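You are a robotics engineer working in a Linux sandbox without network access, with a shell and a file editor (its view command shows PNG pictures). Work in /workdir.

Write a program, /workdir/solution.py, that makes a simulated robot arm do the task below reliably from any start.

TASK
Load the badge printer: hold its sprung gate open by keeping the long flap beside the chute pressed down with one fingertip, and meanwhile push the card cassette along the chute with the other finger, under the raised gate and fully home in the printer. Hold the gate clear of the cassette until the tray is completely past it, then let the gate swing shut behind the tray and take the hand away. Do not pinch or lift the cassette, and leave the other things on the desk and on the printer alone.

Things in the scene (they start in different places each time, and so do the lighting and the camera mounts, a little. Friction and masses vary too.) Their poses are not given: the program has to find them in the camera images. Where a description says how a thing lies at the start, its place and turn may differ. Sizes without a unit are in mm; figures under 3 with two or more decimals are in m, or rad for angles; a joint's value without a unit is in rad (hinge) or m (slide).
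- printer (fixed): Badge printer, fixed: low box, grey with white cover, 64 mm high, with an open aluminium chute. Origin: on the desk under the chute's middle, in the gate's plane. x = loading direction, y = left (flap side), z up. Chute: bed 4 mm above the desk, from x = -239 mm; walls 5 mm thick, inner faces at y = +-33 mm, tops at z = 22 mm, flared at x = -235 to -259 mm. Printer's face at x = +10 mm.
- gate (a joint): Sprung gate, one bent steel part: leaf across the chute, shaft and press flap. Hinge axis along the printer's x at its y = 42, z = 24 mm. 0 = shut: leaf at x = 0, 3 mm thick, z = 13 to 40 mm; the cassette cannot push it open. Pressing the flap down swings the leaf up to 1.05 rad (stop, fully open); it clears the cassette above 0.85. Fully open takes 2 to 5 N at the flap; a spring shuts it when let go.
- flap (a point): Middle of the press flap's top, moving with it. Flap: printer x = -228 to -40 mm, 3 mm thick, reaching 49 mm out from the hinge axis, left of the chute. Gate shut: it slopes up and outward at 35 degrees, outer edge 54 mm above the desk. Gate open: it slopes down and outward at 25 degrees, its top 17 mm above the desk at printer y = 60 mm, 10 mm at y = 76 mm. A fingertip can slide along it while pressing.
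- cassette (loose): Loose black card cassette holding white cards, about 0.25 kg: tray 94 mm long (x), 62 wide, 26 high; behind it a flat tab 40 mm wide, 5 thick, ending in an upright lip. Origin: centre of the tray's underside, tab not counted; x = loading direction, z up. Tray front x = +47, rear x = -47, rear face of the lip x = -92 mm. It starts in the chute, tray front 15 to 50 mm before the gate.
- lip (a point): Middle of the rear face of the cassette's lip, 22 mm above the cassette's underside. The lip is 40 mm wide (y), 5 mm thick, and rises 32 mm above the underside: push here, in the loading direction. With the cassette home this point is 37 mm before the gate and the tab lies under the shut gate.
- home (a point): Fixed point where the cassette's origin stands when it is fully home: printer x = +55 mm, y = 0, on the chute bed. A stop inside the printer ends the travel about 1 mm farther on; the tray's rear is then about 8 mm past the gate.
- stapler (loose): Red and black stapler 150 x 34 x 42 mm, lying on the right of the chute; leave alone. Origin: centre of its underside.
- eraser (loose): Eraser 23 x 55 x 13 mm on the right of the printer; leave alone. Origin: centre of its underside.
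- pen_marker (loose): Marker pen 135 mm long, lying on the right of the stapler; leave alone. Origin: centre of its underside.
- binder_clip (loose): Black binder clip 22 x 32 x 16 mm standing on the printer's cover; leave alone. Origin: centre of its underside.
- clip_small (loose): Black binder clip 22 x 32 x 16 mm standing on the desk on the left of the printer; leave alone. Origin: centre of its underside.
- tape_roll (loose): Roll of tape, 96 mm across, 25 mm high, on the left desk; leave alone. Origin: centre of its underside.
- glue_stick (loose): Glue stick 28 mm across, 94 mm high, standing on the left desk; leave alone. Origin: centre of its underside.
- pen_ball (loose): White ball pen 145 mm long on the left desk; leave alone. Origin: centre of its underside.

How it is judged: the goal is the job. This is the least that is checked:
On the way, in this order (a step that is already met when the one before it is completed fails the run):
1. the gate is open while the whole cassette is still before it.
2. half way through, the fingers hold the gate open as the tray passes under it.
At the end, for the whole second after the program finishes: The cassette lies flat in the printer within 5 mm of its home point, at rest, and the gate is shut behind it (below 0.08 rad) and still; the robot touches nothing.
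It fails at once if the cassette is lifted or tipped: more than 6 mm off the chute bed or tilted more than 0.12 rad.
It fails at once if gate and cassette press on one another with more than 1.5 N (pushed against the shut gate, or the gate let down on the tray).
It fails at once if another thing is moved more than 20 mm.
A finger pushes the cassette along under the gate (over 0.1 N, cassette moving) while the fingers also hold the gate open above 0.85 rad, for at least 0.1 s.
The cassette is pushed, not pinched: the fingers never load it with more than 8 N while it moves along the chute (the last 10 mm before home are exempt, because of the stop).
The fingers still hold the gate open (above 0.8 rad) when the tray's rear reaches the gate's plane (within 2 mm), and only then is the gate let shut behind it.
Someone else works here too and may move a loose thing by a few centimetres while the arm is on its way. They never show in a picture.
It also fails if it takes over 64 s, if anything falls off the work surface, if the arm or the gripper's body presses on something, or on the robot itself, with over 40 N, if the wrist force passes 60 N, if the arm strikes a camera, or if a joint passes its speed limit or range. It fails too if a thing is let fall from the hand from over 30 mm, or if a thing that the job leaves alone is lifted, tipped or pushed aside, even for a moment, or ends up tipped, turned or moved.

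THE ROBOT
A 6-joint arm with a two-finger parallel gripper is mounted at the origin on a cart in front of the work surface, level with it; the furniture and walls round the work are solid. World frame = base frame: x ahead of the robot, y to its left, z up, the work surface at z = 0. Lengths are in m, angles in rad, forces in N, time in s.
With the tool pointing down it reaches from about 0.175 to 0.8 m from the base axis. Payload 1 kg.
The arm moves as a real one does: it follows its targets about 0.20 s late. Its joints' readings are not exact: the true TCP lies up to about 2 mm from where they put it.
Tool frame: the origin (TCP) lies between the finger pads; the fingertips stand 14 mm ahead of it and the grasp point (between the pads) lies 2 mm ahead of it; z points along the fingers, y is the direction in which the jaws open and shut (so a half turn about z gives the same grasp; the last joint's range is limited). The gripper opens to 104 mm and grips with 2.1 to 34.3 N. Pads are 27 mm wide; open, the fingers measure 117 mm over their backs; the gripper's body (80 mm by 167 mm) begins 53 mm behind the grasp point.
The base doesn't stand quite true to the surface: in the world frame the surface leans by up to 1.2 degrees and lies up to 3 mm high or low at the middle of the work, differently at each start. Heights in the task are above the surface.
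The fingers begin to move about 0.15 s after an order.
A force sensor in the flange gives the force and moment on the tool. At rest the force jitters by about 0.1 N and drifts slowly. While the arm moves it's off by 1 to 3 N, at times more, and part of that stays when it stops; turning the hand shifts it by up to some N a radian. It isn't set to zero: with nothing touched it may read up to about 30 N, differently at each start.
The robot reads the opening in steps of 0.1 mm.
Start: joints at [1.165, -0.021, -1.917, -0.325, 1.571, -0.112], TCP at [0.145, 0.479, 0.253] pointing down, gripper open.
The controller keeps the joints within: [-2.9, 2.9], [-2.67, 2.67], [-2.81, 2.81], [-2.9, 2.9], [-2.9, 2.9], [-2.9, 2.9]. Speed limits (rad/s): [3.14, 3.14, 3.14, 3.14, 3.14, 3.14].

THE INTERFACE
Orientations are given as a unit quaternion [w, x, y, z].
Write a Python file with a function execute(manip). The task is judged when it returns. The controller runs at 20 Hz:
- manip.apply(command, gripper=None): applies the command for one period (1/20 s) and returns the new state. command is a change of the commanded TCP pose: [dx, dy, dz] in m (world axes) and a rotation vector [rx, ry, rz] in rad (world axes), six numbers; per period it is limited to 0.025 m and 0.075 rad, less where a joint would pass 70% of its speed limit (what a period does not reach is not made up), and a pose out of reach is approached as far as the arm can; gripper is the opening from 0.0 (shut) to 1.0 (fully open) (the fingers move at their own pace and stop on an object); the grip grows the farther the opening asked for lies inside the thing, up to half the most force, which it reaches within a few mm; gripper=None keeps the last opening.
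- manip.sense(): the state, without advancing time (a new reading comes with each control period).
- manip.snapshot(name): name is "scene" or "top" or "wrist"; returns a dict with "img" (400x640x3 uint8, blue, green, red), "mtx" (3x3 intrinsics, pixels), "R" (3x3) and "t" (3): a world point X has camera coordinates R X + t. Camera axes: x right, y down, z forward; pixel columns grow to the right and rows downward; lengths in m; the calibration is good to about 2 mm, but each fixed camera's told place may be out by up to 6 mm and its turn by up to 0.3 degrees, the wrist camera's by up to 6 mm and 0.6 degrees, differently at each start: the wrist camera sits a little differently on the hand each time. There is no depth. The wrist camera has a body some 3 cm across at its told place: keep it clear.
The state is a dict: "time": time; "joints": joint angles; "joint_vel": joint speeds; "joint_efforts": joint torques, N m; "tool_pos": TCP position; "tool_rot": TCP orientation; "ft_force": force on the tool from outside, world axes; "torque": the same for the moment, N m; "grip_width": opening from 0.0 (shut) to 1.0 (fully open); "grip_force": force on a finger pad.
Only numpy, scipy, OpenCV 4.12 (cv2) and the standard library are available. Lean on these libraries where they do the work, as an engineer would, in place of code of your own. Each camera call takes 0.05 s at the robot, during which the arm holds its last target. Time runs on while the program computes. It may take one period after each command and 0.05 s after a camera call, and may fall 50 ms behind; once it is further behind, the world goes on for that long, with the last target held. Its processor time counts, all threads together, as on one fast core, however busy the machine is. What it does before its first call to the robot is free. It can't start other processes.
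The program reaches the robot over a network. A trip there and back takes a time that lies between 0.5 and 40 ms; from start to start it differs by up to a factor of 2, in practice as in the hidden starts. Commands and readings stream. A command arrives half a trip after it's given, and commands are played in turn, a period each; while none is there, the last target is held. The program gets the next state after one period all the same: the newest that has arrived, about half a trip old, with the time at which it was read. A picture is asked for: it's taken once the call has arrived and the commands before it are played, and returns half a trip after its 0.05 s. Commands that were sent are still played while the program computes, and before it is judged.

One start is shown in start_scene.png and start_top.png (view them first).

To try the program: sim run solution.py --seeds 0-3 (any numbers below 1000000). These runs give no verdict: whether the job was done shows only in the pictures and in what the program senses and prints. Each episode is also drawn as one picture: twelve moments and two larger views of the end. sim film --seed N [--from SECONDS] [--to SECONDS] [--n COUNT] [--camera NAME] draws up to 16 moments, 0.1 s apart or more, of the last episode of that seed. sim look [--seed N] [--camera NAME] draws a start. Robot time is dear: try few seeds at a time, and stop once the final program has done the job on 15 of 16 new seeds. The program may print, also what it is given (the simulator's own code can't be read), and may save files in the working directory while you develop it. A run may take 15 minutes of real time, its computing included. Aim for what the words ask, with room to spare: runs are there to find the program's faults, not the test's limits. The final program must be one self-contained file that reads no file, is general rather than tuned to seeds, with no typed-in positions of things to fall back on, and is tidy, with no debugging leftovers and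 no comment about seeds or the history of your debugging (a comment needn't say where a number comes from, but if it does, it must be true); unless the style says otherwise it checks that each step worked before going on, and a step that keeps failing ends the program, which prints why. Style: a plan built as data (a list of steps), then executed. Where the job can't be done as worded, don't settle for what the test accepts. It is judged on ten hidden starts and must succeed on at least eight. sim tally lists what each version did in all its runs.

View /workdir/start_scene.png

View /workdir/start_top.png

```bash
cd /workdir; ls -la; sim --help; sim run --help; sim look --help; sim film --help; nproc
```

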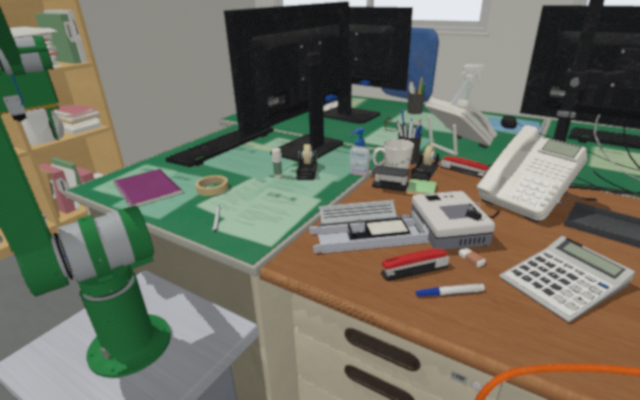

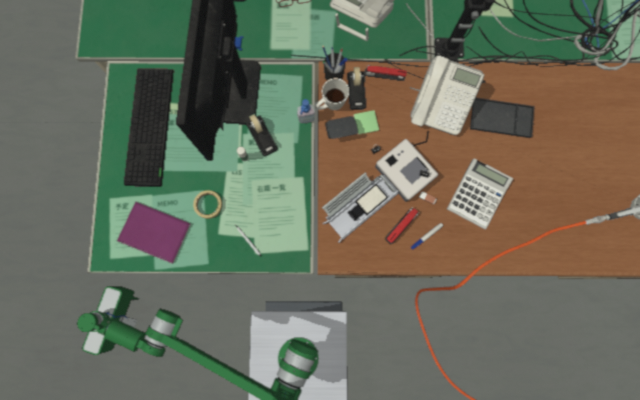

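```text
total 620
drwxr-xr-x  3 agent agent   4096 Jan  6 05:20 .
drwxr-xr-x 23 root  root    4096 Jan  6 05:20 ..
drwxr-xr-x  2 agent agent   4096 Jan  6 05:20 pics
-rw-r--r--  1 agent agent 331927 Jan  1  1970 start_scene.png
-rw-r--r--  1 agent agent 285167 Jan  1  1970 start_top.png
usage: sim [-h] {run,look,film,tally} ...

positional arguments:
  {run,look,film,tally}

options:
  -h, --help            show this help message and exit
usage: sim run [-h] [--seeds SEEDS] [--film] program

positional arguments:
  program

options:
  -h, --help     show this help message and exit
  --seeds SEEDS
  --film
usage: sim look [-h] [--seed SEED] [--camera CAMERA]

options:
  -h, --help       show this help message and exit
  --seed SEED
  --camera CAMERA
usage: sim film [-h] [--seed SEED] [--from START] [--to STOP] [--n N]
                [--camera CAMERA]

options:
  -h, --help       show this help message and exit
  --seed SEED
  --from START
  --to STOP
  --n N
  --camera CAMERA
4
```

```bash
cd /workdir; for s in 1 2 3 4 5 6; do sim look --seed $s --camera top; done; sim look --seed 1 --camera wrist; ls pics; python3 -c "import cv2,scipy,numpy;print(cv2.__version__,scipy.__version__,numpy.__version__)"; python3 -c "import matplotlib"; sim tally
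```

```text
picture: /workdir/pics/look_1.png
picture: /workdir/pics/look_2.png
picture: /workdir/pics/look_3.png
picture: /workdir/pics/look_4.png
picture: /workdir/pics/look_5.png
picture: /workdir/pics/look_6.png
picture: /workdir/pics/look_7.png
look_1.png
look_2.png
look_3.png
look_4.png
look_5.png
look_6.png
look_7.png
4.12.0 1.16.1 2.3.5
no runs yet
Traceback (most recent call last):
  File "<string>", line 1, in <module>
    import matplotlib
ModuleNotFoundError: No module named 'matplotlib'
```

```bash
cd /workdir; python3 -c "
import cv2,numpy as np
ims=[cv2.imread(f'pics/look_{i}.png') for i in range(1,7)]
print(ims[0].shape)
c=[cv2.resize(i[70:290,270:530],None,fx=2.4,fy=2.4,interpolation=cv2.INTER_CUBIC) for i in ims]
cv2.imwrite('m.png',np.vstack([np.hstack(c[:3]),np.hstack(c[3:])]))"
```

View /workdir/m.png

View /workdir/pics/look_7.png

```text
(400, 640, 3)
```

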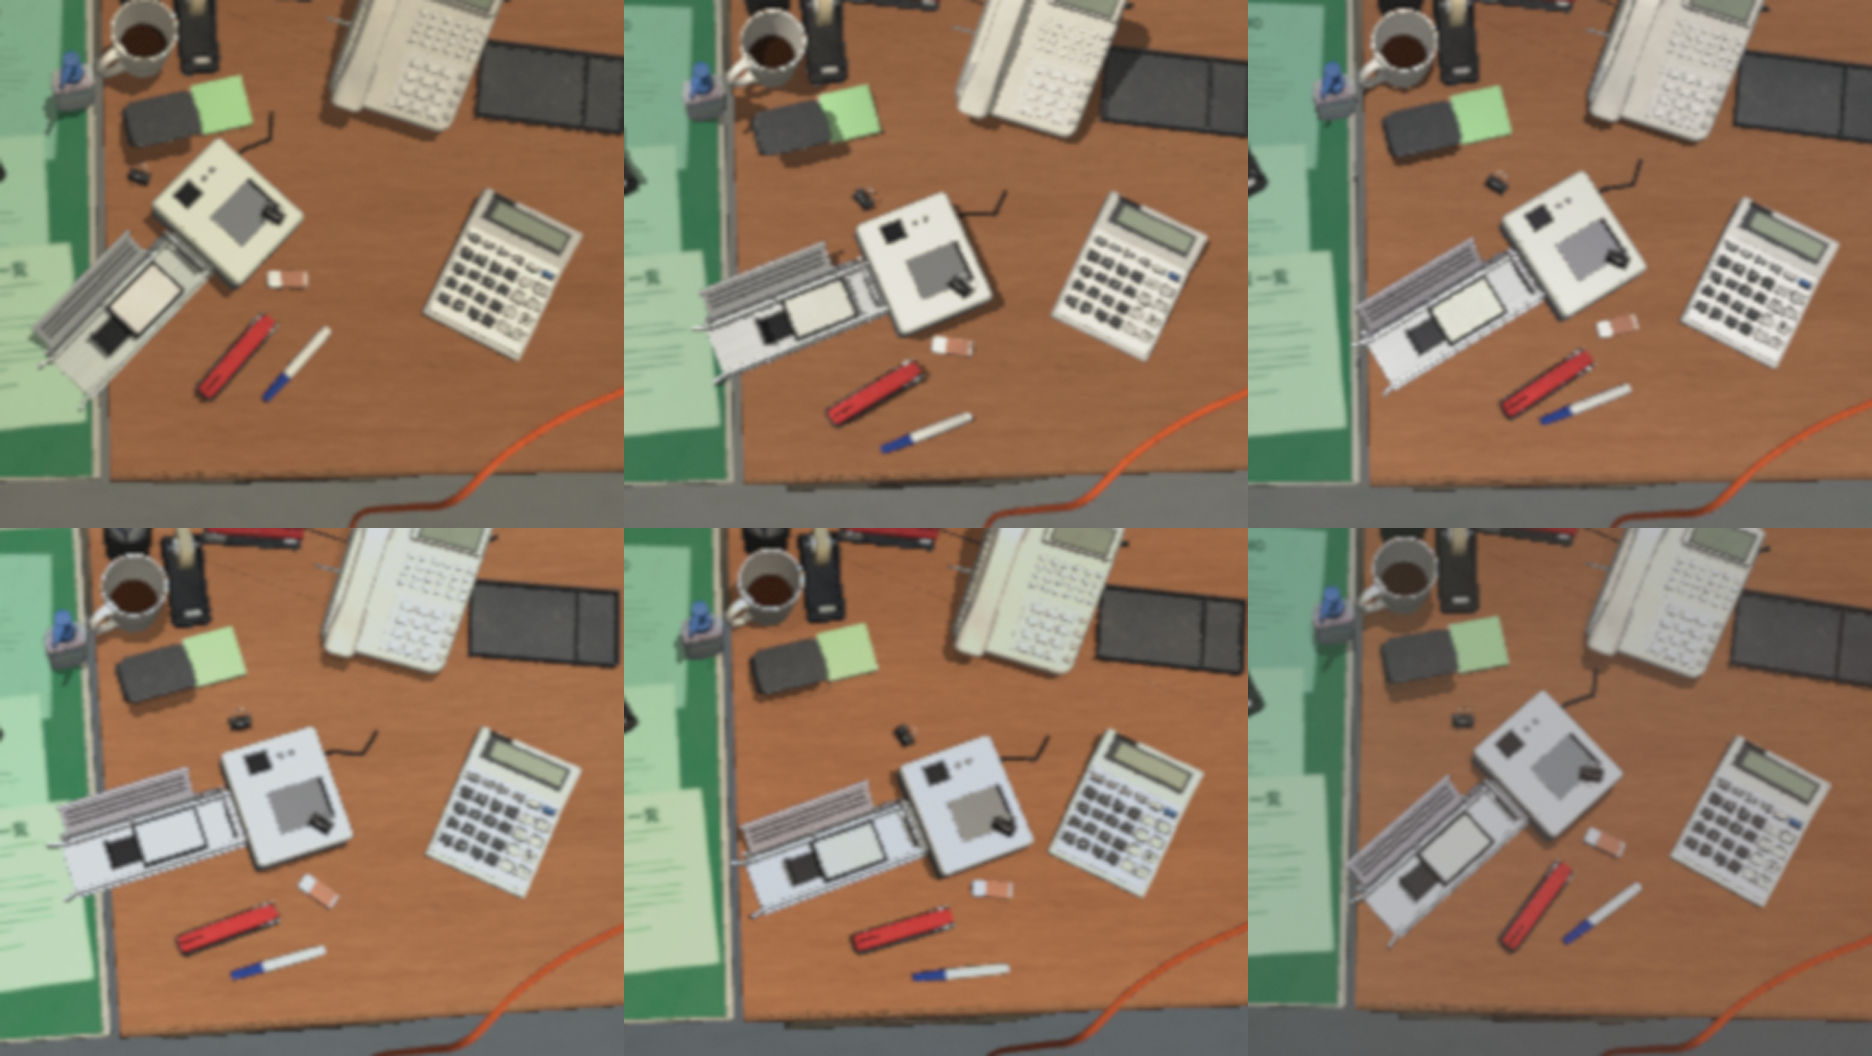

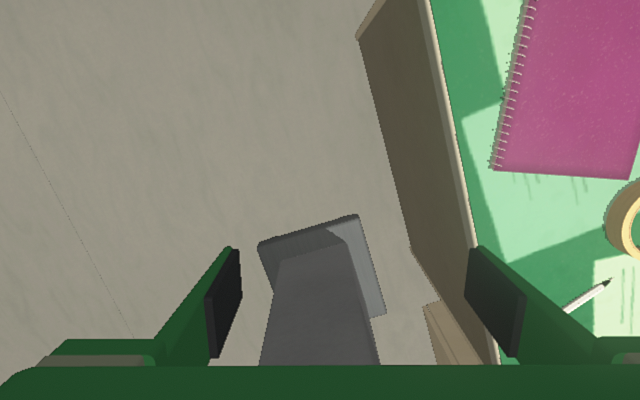

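```bash
cd /workdir; mkdir -p d; cat > p0.py <<'E'
import numpy as np, pickle
def execute(m):
    np.set_printoptions(precision=4,suppress=True)
    s=m.sense(); print(s)
    o={'s':s}
    for n in ['top','scene','wrist']:
        c=m.snapshot(n); o[n]=c
        print(n,c['mtx'],c['R'],-c['R'].T@c['t'])
    pickle.dump(o,open('d/p0.pkl','wb'))
E
sim run p0.py --seeds 1; ls d pics
```

```text
seed 1: ran (1.49 s)
  peaks (forces smoothed over 0.04 s; joint_speed as a share of its limit): {'wrist_N': 0.01, 'joint_speed': 0.0}
  printed:
    {'time': 0.0, 'joints': array([ 1.1674, -0.0206, -1.9203, -0.3202,  1.5725, -0.1118]), 'joint_vel': array([-0.0005,  0.0002, -0.0024,  0.0003,  0.0033,  0.0021]), 'joint_efforts': array([ -0.1334, -10.3624,   9.1735,  -1.8693,   0.0275,   0.0557]), 'tool_pos': array([0.1426, 0.4771, 0.2498]), 'tool_rot': array([ 0.0014,  0.8023,  0.5969, -0.0042]), 'ft_force': array([ 1.0176, -8.1321, -3.4756]), 'torque': array([-0.0761,  0.0363, -0.0837]), 'grip_force': 0.0, 'grip_width': 1.0}
    top [[482.5543   0.     317.1413]
     [  0.     482.5543 196.6142]
     [  0.       0.       1.    ]] [[-0.019  -0.9998  0.0031]
     [-0.9872  0.0183 -0.1584]
     [ 0.1583 -0.0061 -0.9874]] [ 0.2537 -0.0532  1.6246]
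    scene [[400.9217   0.     322.7623]
     [  0.     400.9217 200.2202]
     [  0.       0.       1.    ]] [[ 0.5538 -0.8326 -0.0124]
     [-0.3924 -0.2478 -0.8858]
     [ 0.7344  0.4954 -0.4639]] [-0.198  -0.5529  0.5333]
    wrist [[350.9242   0.     321.2791]
     [  0.     350.9242 199.2289]
     [  0.       0.       1.    ]] [[ 0.9581 -0.2865 -0.0028]
     [-0.2734 -0.9171  0.2901]
     [-0.0857 -0.2772 -0.957 ]] [0.147  0.5569 0.3819]
1 run
d:
p0.pkl

pics:
look_1.png
look_2.png
look_3.png
look_4.png
look_5.png
look_6.png
look_7.png
```

```bash
cd /workdir; cat > u.py <<'E'
import numpy as np,pickle,cv2
from scipy.spatial.transform import Rotation as Rot
np.set_printoptions(precision=4,suppress=True,linewidth=160)
def back(c,uv,z):
    d=c['R'].T@np.linalg.solve(c['mtx'],[uv[0],uv[1],1]);o=-c['R'].T@c['t'];return o+d*(z-o[2])/d[2]
E
python3 -c "
from u import *
o=pickle.load(open('d/p0.pkl','rb'))
print(back(o['top'],(347,176),.03),back(o['top'],(270+72/2.4,70+372/2.4),.004))
s=o['s'];R=Rot.from_quat(s['tool_rot'],scalar_first=True).as_matrix();c=o['wrist']
print(R.T@c['R'].T, R.T@(-c['R'].T@c['t']-s['tool_pos']))
"
```

```text
[ 0.5778 -0.1649  0.03  ] [ 0.4177 -0.0036  0.004 ]
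[[ 0.001  -0.9594 -0.282 ]
 [ 1.      0.001   0.0002]
 [ 0.0001 -0.282   0.9594]] [ 0.0766 -0.0191 -0.1327]
```

```bash
cd /workdir; cat > p1.py <<'E'
import numpy as np, pickle
from scipy.spatial.transform import Rotation as Rot
def execute(m):
    np.set_printoptions(precision=4,suppress=True)
    s=m.sense()
    cur=[s['tool_pos'].copy(),Rot.from_quat(s['tool_rot'],scalar_first=True)]
    def go(p,R,v=0.25,g=None):
        p0,R0=cur; rv=(R*R0.inv()).as_rotvec()
        n=int(max(np.linalg.norm(p-p0)/v,np.linalg.norm(rv)/0.8,0.4)*1.5*20)
        a=np.diff((1-np.cos(np.linspace(0,np.pi,n+1)))/2)
        for k in a: m.apply(np.r_[(p-p0)*k,rv*k],g)
        cur[:]=p,R
        for i in range(10): s=m.apply(np.zeros(6))
        print(s['time'],s['tool_pos']-p,s['ft_force'],s['joints'],s['grip_width'])
        return s
    def down(yaw,roll=0,pitch=0): return Rot.from_euler('z',yaw)*Rot.from_euler('x',roll)*Rot.from_euler('y',pitch)*Rot.from_euler('x',np.pi)
    O=np.array([.575,-.163,0]); yaw=np.radians(-45.5); P=Rot.from_euler('z',yaw)
    go(np.array([.33,.25,.28]),down(.5))
    out=[]
    for x,y,z,dy,g in [(-.13,.02,.24,0,1),(-.03,.02,.16,0,1),(-.19,.02,.12,0,.6),(-.10,.02,.10,0,.6),(-.08,-.04,.13,1.2,0),(-.08,.08,.13,-1.2,1)]:
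        s=go(O+P.apply([x,y,z]),down(yaw+dy),g=g)
        out.append(dict(s=s,wrist=m.snapshot('wrist'),scene=m.snapshot('scene')))
    pickle.dump(out,open('d/p1.pkl','wb'))
E
sim run p1.py --seeds 1; python3 -c "
from u import *
o=pickle.load(open('d/p1.pkl','rb'))
c=[cv2.resize(i['wrist']['img'],None,fx=1.5,fy=1.5,interpolation=cv2.INTER_CUBIC) for i in o]
cv2.imwrite('m.png',np.vstack([np.hstack(c[:2]),np.hstack(c[2:4]),np.hstack(c[4:])]))"
```

View /workdir/m.png

```text
seed 1: ran (18.71 s)
  peaks (forces smoothed over 0.04 s; joint_speed as a share of its limit): {'wrist_N': 1.1, 'joint_speed': 0.3}
  printed:
    2.2417 [0.0012 0.0027 0.0027] [-3.1989 -8.9044 -3.7389] [ 0.518  -0.3023 -2.0705 -0.206   1.5699  0.0178] 1.0
    5.1417 [0.0022 0.0017 0.0027] [-9.4564 -3.2048 -2.7602] [-0.217  -0.0031 -1.9306 -0.3624  1.5637  0.5789] 1.0
    6.5167 [0.0021 0.0014 0.0031] [-10.4961  -3.0031  -3.3801] [-0.3112  0.3181 -1.8002 -0.5543  1.5642  0.4845] 1.0
    8.0917 [0.0024 0.0012 0.0029] [-9.0445 -3.5471 -2.6667] [-0.1449  0.0767 -2.2375 -0.7489  1.5618  0.6517] 0.6002024291497976
    9.3167 [0.0019 0.0013 0.0028] [-9.9926 -2.8294 -3.2855] [-0.249   0.2912 -2.0469 -0.7733  1.5636  0.5474] 0.6002024291497976
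    12.1417 [0.0024 0.0017 0.0028] [-4.1925 -9.2267 -3.9534] [-0.3737  0.1866 -2.0744 -0.6984  1.576  -0.7774] 0.004048582995951417
    17.2667 [0.0022 0.0015 0.0027] [-6.7253  3.2841 -3.4642] [-0.1772  0.3601 -1.8364 -0.6209  1.563   1.8193] 1.0
seed 1 drawn, picture: /workdir/pics/film_2_1.png
1 run
```

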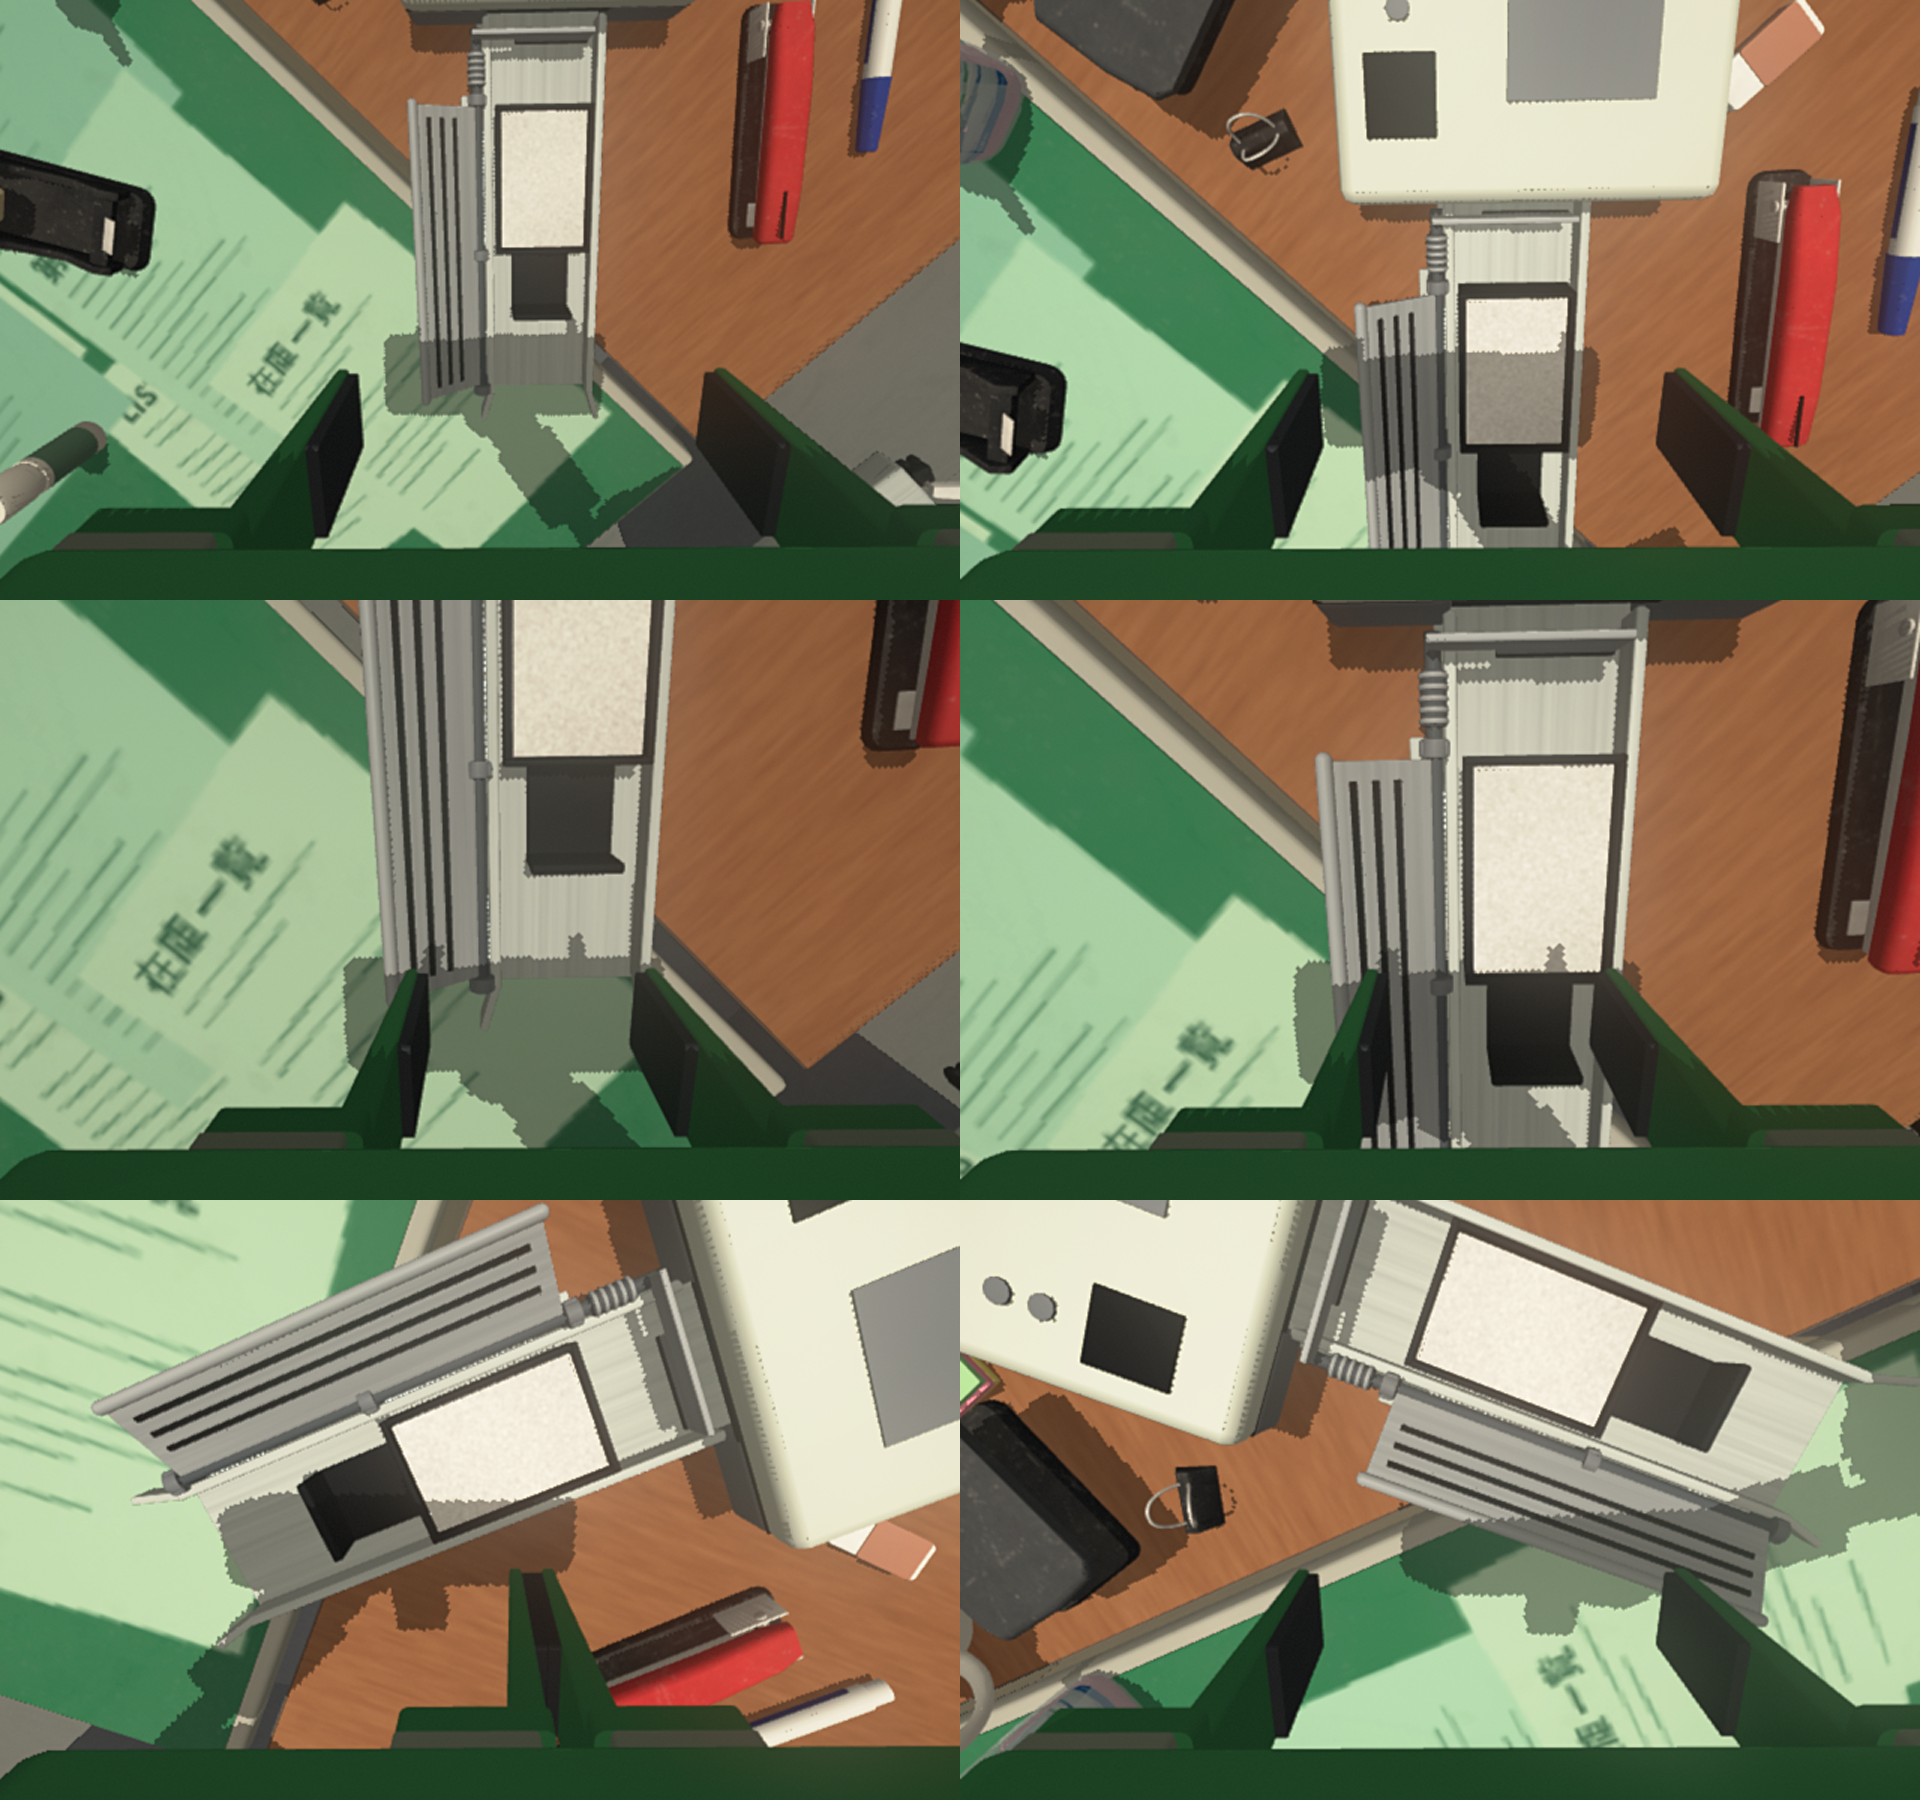

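```bash
cd /workdir; python3 -c "
from u import *
o=pickle.load(open('d/p1.pkl','rb'))
for k in (3,4,5,1): cv2.imwrite(f'm{k}.png',cv2.resize(o[k]['wrist']['img'],None,fx=3,fy=3,interpolation=cv2.INTER_CUBIC))
for v in o:
  s=v['s'];R=Rot.from_quat(s['tool_rot'],scalar_first=True).as_matrix();c=v['wrist']
  print(Rot.from_matrix(R.T@c['R'].T).as_rotvec(), R.T@(-c['R'].T@c['t']-s['tool_pos'])*1000,Rot.from_matrix(R).as_euler('xyz',degrees=True))
"
```

View /workdir/m4.png

View /workdir/m5.png

View /workdir/m3.png

View /workdir/m1.png

```text
[-0.2244 -0.2244  1.5582] [  76.616   -19.0804 -132.6973] [179.842   -0.4962 -45.6056]
[-0.2244 -0.2244  1.5581] [  76.6166  -19.0976 -132.6746] [179.8469  -0.5202 -45.589 ]
[-0.2244 -0.2242  1.5581] [  76.5849  -19.0633 -132.6886] [179.7829  -0.5608 -45.6377]
[-0.2244 -0.2244  1.5581] [  76.631   -19.1053 -132.687 ] [179.8268  -0.5041 -45.6313]
[-0.2244 -0.2244  1.5581] [  76.5938  -19.0938 -132.6888] [179.8832  -0.5441  23.13  ]
[-0.2244 -0.2243  1.5581] [  76.6039  -19.0886 -132.693 ] [ 179.8466   -0.5013 -114.3895]
```

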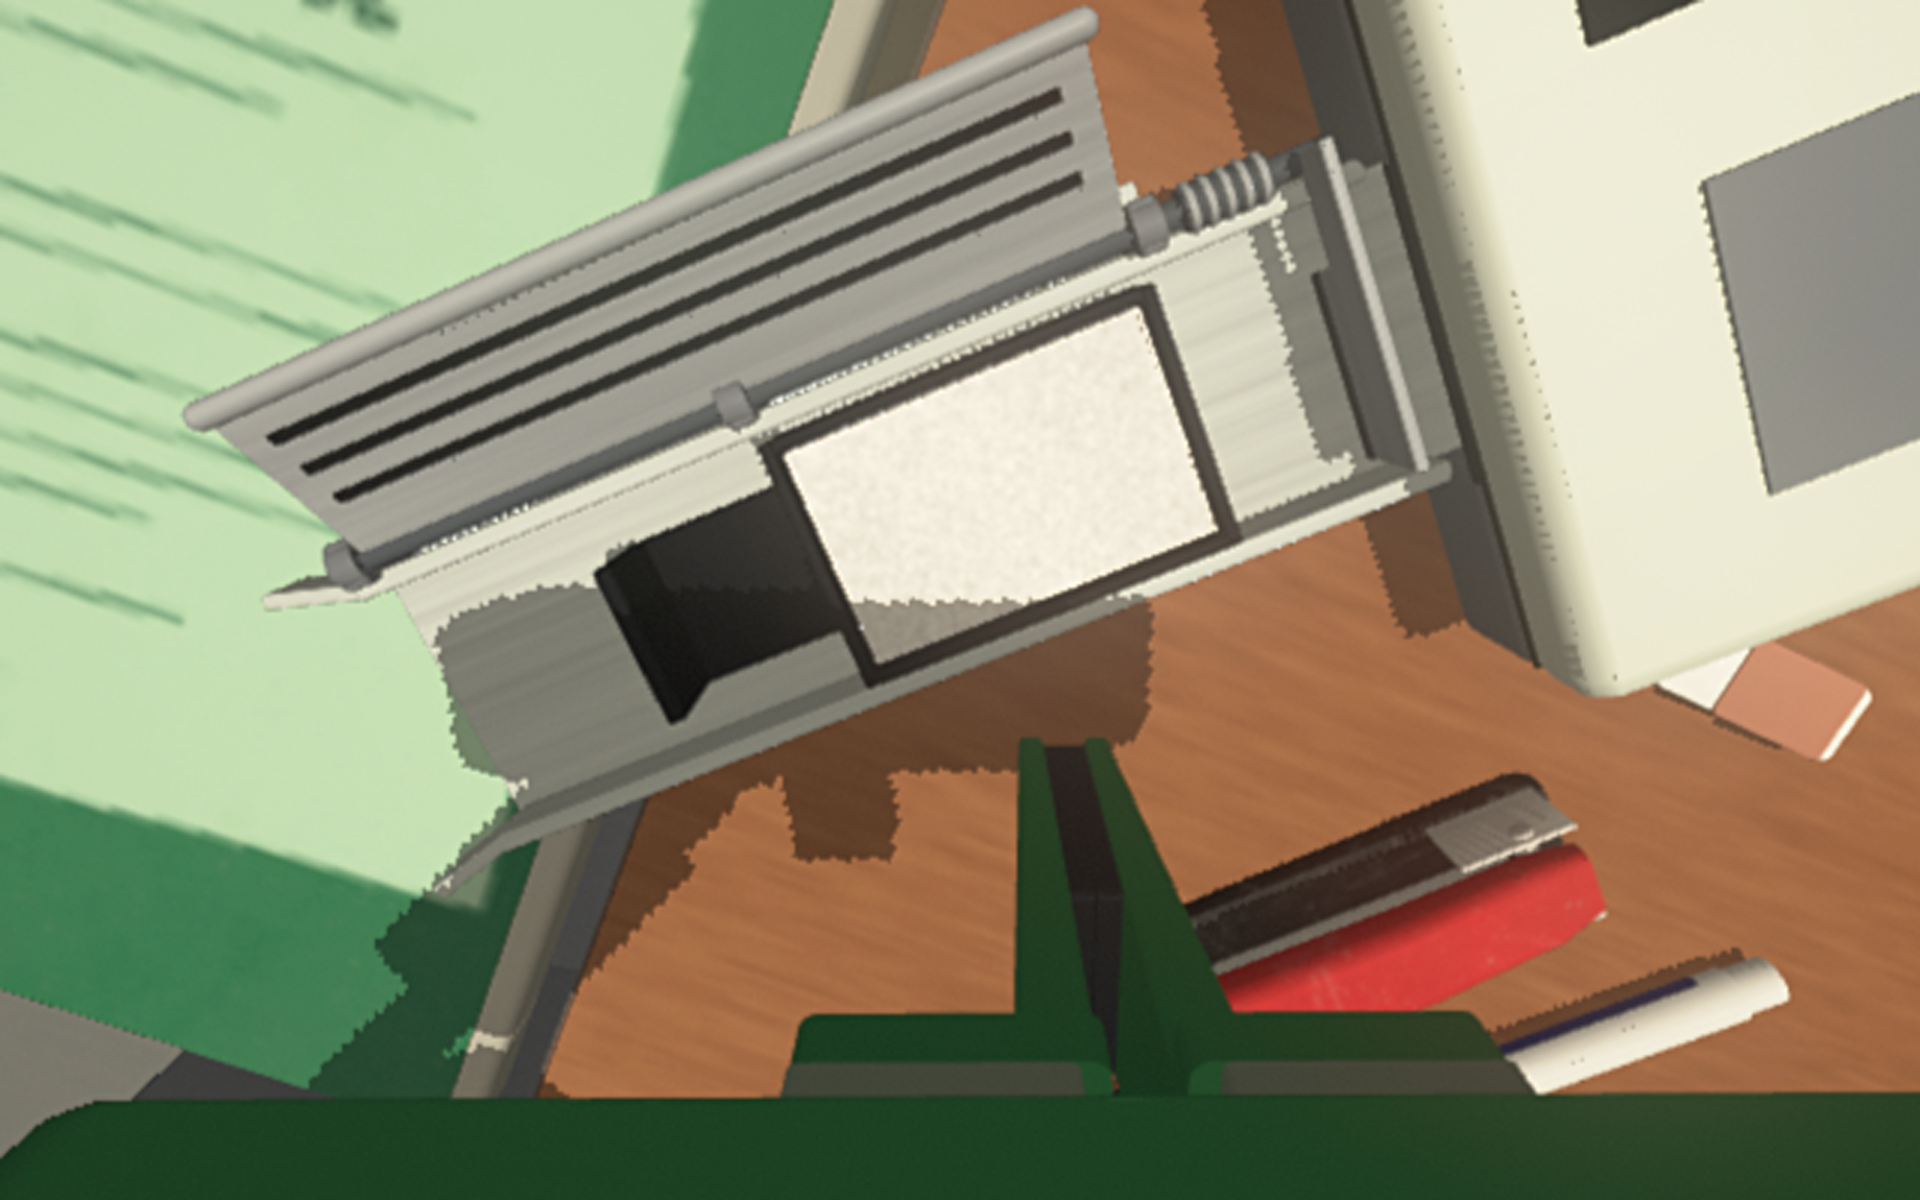

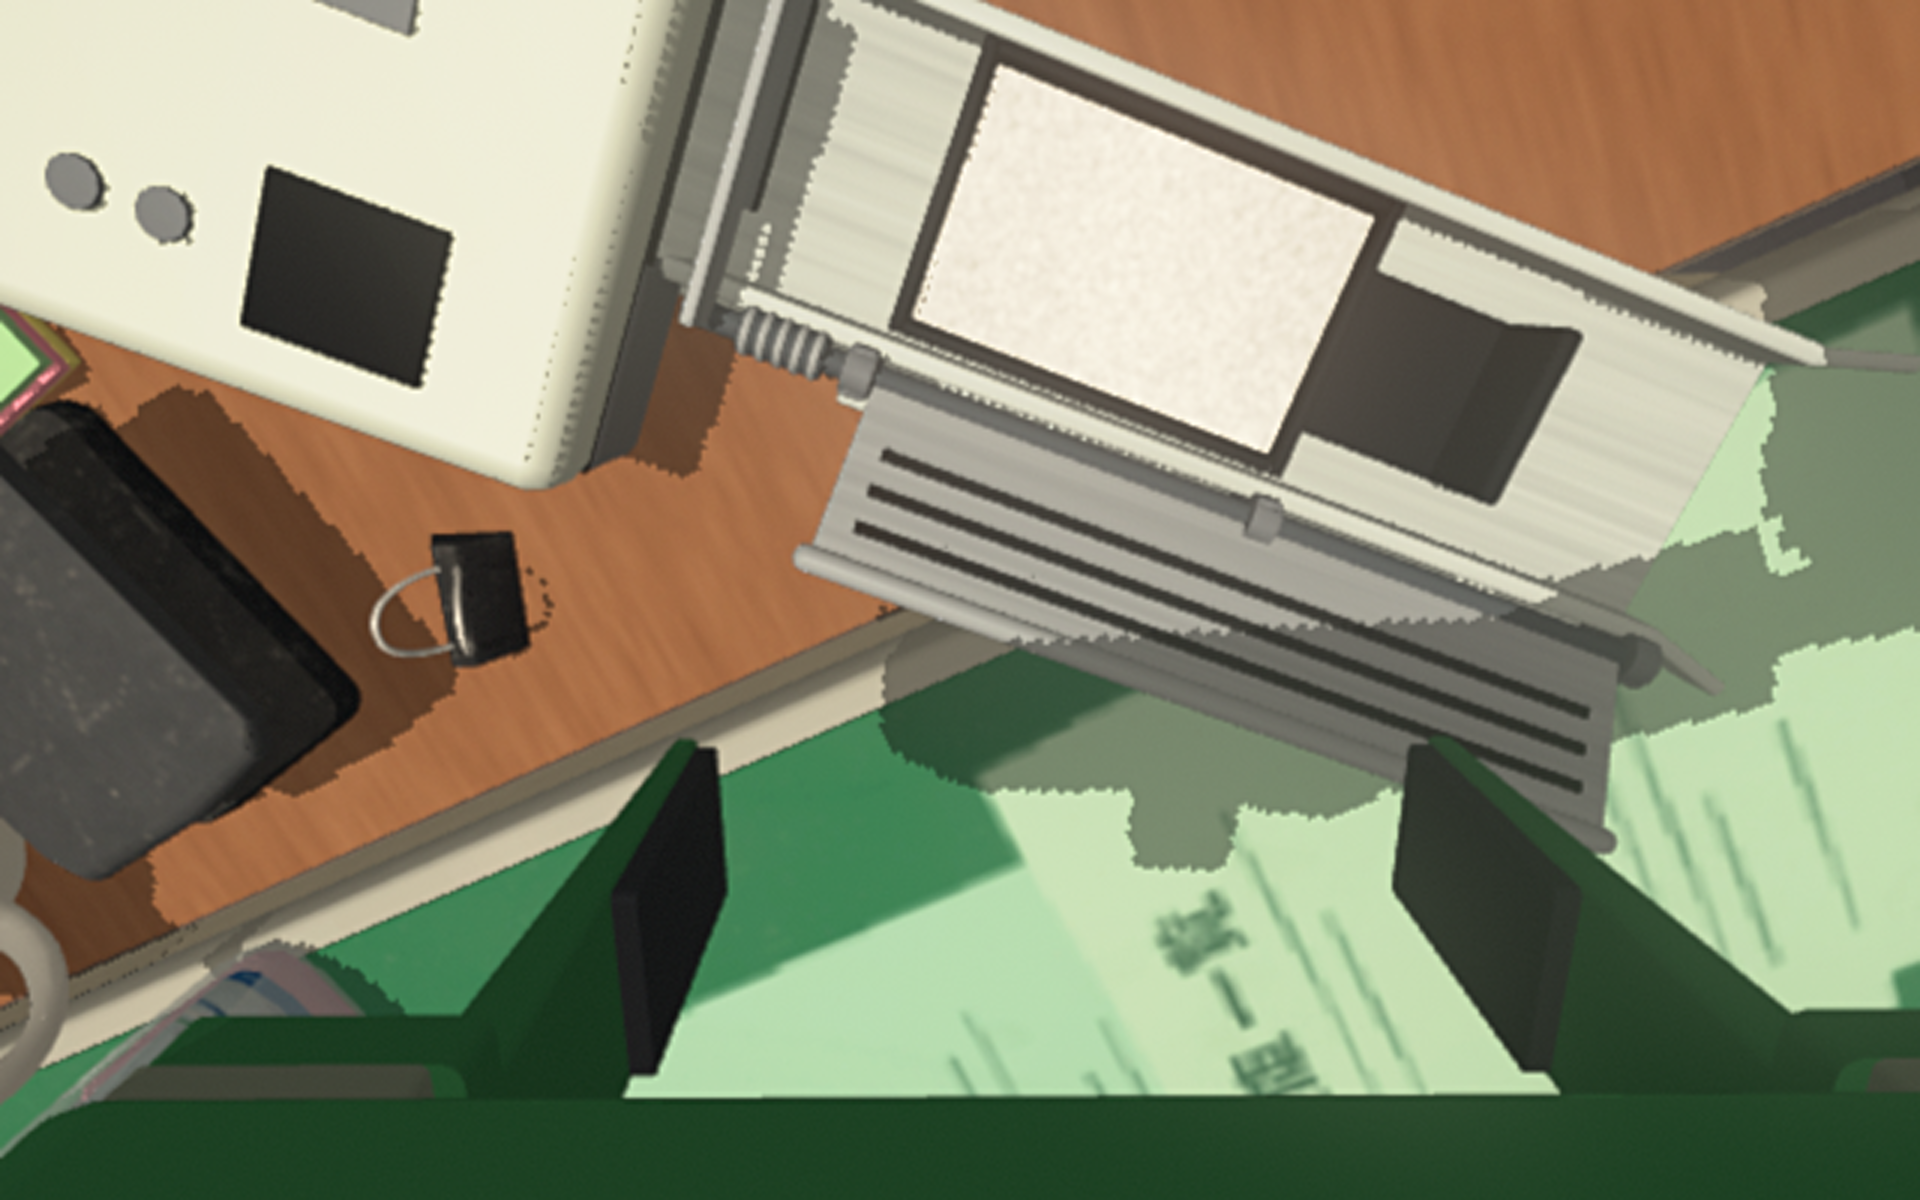

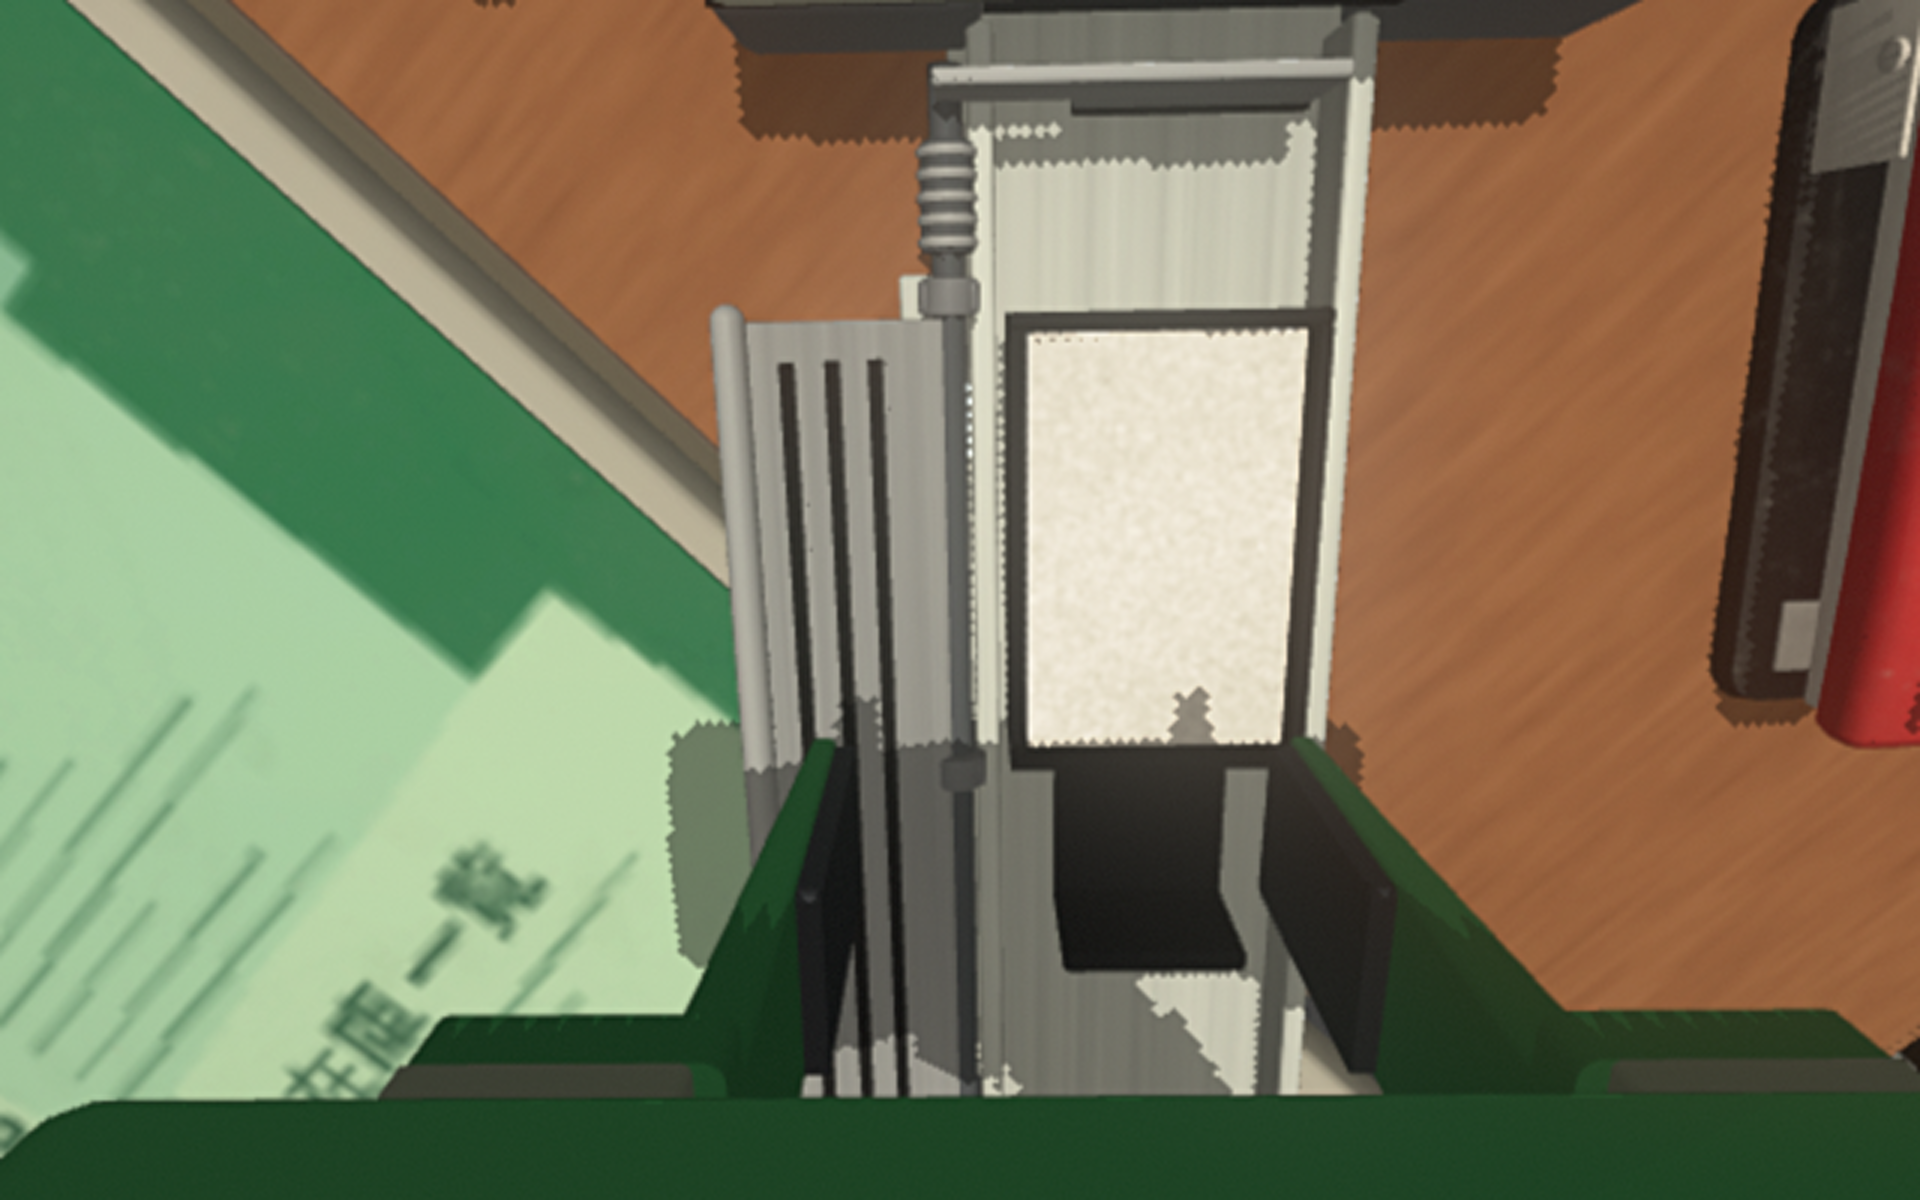

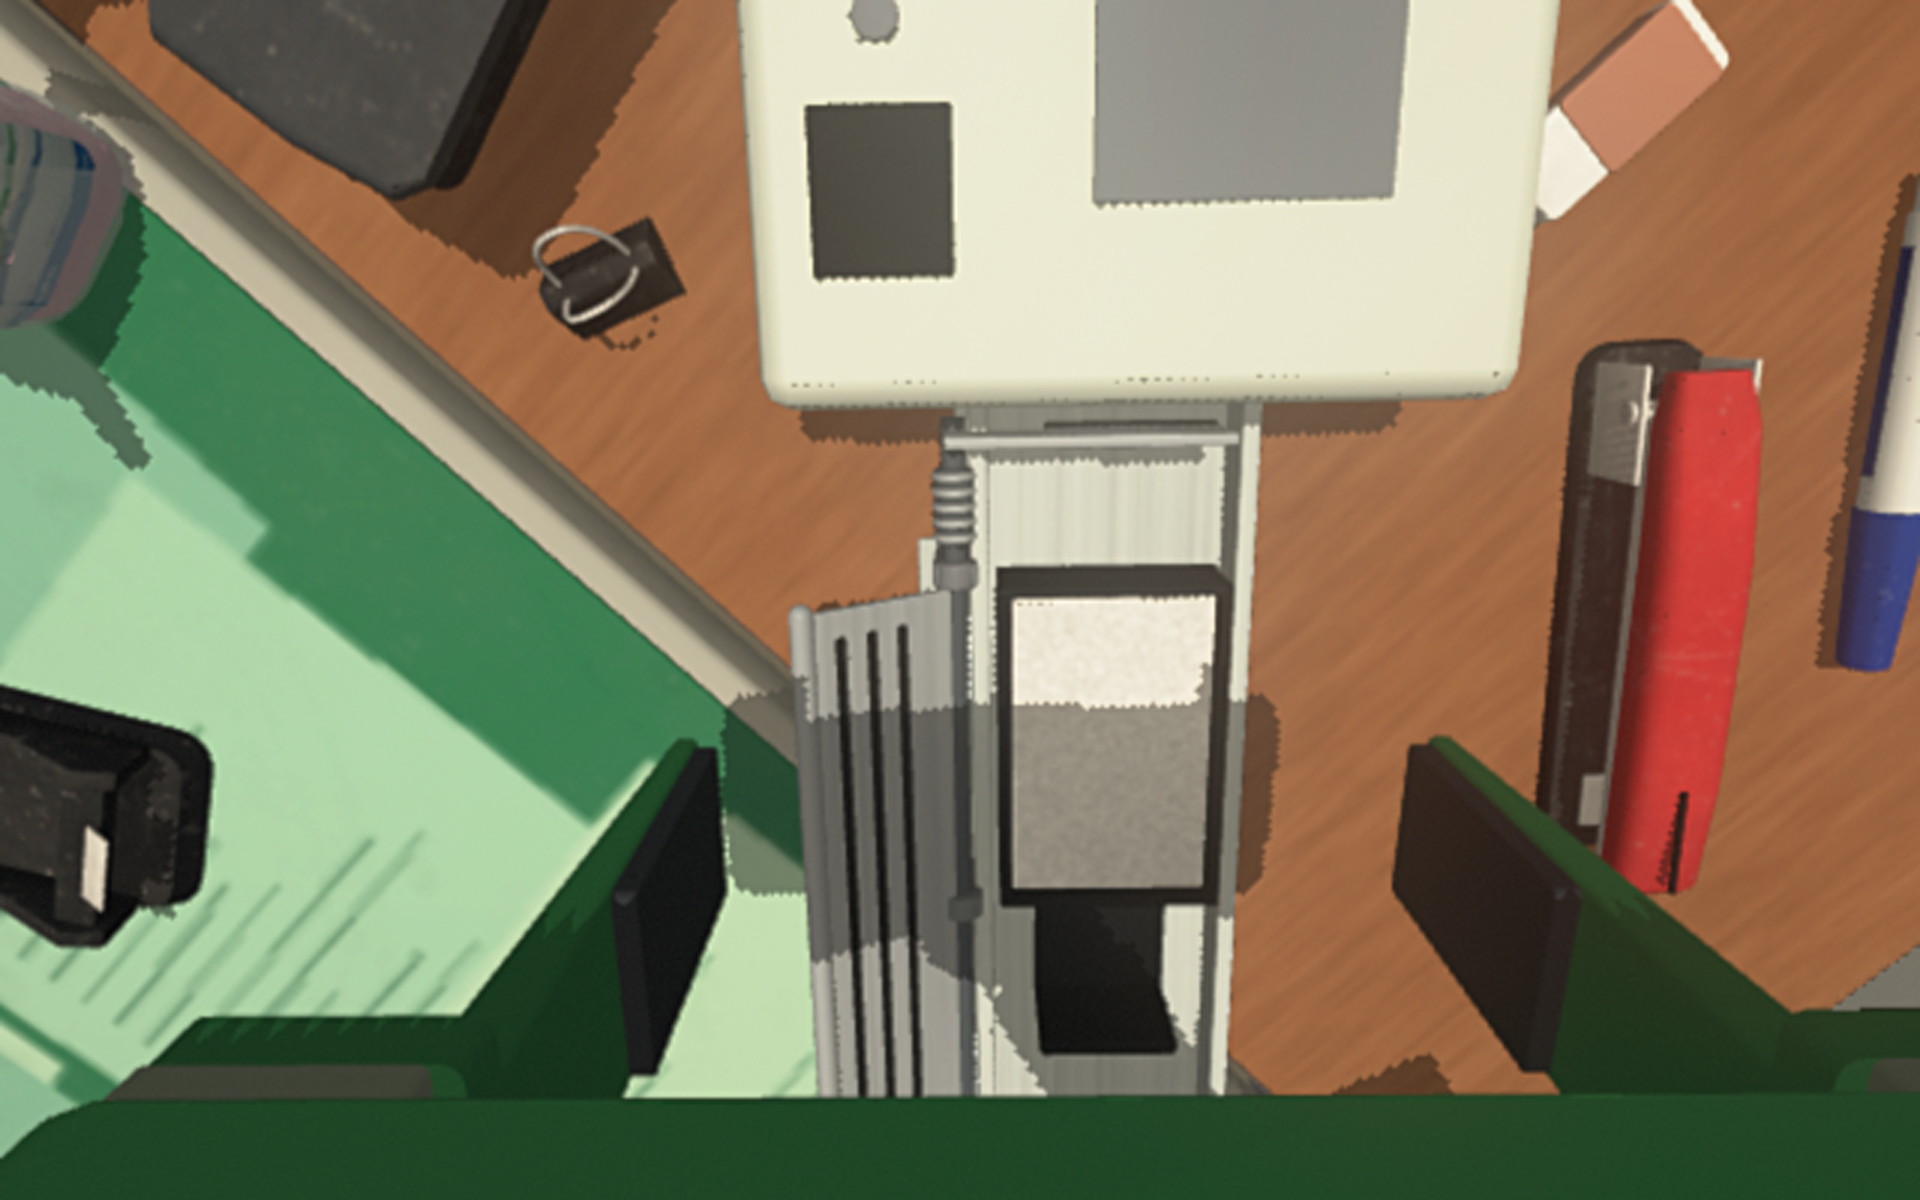

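```bash
cd /workdir; cat > ba0.py <<'E'
from u import *
from scipy.optimize import least_squares
o=pickle.load(open('d/p1.pkl','rb'))
obs={4:dict(f2=(1061,94),f1=(1072,138),f0=(1081,178),r2=(268,441),r1=(303,470),r0=(335,498),cFL=(1141,304),cFR=(1219,529),cRR=(875,665),cRL=(783,457),lL=(594,572),lR=(675,725),pRL=(1705,182),pRR=(1772,494),dRR=(1590,46),gL=(1326,139),gR=(1422,468)),
5:dict(f0=(882,454),f1=(868,490),f2=(855,526),r0=(1589,714),r1=(1585,750),r2=(1582,789),cFR=(999,64),cFL=(912,318),cRL=(1270,456),cRR=(1375,217),lR=(1582,333),lL=(1496,505),dFR=(268,166),dRR=(453,234),dRL=(420,388),dFL=(241,324),pRL=(413,35),gL=(687,323)),
3:dict(f2=(786,363),f1=(832,361),f0=(875,359),cFL=(1027,333),cFR=(1308,328),cRR=(1281,743),cRL=(1028,745),lL=(1064,971),lR=(1246,968),gL=(932,74),gR=(1353,67)),
1:dict(dFL=(806,106),dFR=(951,102),dRR=(954,276),dRL=(815,278),pRL=(1094,203),pRR=(1393,197),f2=(840,637),f1=(872,631),f0=(902,625),cFL=(1012,600),cFR=(1216,596),cRR=(1203,887),cRL=(1013,888),lL=(1041,1054),lR=(1177,1051),gL=(944,441),gR=(1239,437))}
M=dict(r0=18,r1=27,r2=36,h=86,off=1.7,ang=35,cx=-90,cy=0,cyaw=0,cl=43,cw=27,cz=29,dx0=30,dx1=70,dy0=30,dy1=60,dz=64.5,px=50,py0=-50,py1=10,gl=42,gr=-33,gz=41,sc=-134)
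def pts(m):
    P={};a=np.radians(m['ang'])
    for i in range(3):
        y=42+m[f'r{i}']*np.cos(a)-m['off']*np.sin(a);z=24+m[f'r{i}']*np.sin(a)+m['off']*np.cos(a)
        P[f'f{i}']=(m['sc']+m['h'],y,z);P[f'r{i}']=(m['sc']-m['h'],y,z)
    C=lambda x,y,z:(m['cx']+x-y*m['cyaw'],m['cy']+y+x*m['cyaw'],z)
    for a,sx in (('F',1),('R',-1)):
        for b,sy in (('L',1),('R',-1)):
            P['c'+a+b]=C(sx*m['cl'],sy*m['cw'],m['cz']);P['d'+a+b]=(m['dx1' if sx>0 else 'dx0'],m['dy1' if sy>0 else 'dy0'],m['dz'])
    P['lL']=C(-92,20,36);P['lR']=C(-92,-20,36);P['pRL']=(m['px'],m['py1'],m['dz']);P['pRR']=(m['px'],m['py0'],m['dz'])
    P['gL']=(0,m['gl'],m['gz']);P['gR']=(0,m['gr'],m['gz'])
    return P
K=list(M)
def res(x):
    m=dict(zip(K,x[12:]));P=pts(m);r=[]
    Rp=Rot.from_rotvec(x[3:6]);
    for v,d in obs.items():
        c=o[v]['wrist']
        for k,uv in d.items():
            X=c['R']@((Rp.apply(P[k])+x[:3])/1000)+c['t'];X=Rot.from_rotvec(x[9:12]).apply(X)+x[6:9]/1000
            u=c['mtx']@X;r+=list(u[:2]/u[2]-((np.array(uv)+.5)/3-.5))
    r+=list(x[6:9]/10)+list(x[9:12]/.02)+[(m['off']-1.7)/.3,(m['ang']-35)/1,m['cy']/2,(m['dz']-64.5)/1,(m['sc']+134)/2]
    return np.array(r)
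x0=np.r_[575,-163,0,0,0,-.79,np.zeros(6),list(M.values())]
s=least_squares(res,x0,x_scale='jac');print(np.std(s.fun),s.x[:12]);sd=np.sqrt(np.diag(np.linalg.inv(s.jac.T@s.jac)))*.3;print(sd[:12])
for k,v,e in zip(K,s.x[12:],sd[12:]):print(k,round(v,2),round(e,2))
E
python3 ba0.py
```

```text
0.2878397196095304 [ 582.833  -175.5281   -0.5105   -0.0104    0.0054   -0.7858   -4.214    -0.1435   -0.172    -0.0064   -0.0009   -0.006 ]
[0.3675 0.3623 3.0109 0.0029 0.0019 0.0009 0.2066 0.8277 2.8903 0.001  0.0008 0.0008]
r0 18.58 0.52
r1 27.61 0.51
r2 36.78 0.5
h 88.05 0.16
off 1.71 0.09
ang 35.09 0.28
cx -86.73 0.15
cy 0.15 0.46
cyaw 0.0 0.0
cl 43.26 0.1
cw 27.11 0.07
cz 26.84 0.35
dx0 37.94 0.14
dx1 71.48 0.15
dy0 40.91 0.46
dy1 70.22 0.47
dz 64.61 0.28
px 52.01 0.15
py0 -50.13 0.49
py1 11.31 0.46
gl 44.31 0.47
gr -27.5 0.5
gz 38.66 0.48
sc -135.59 0.2
```

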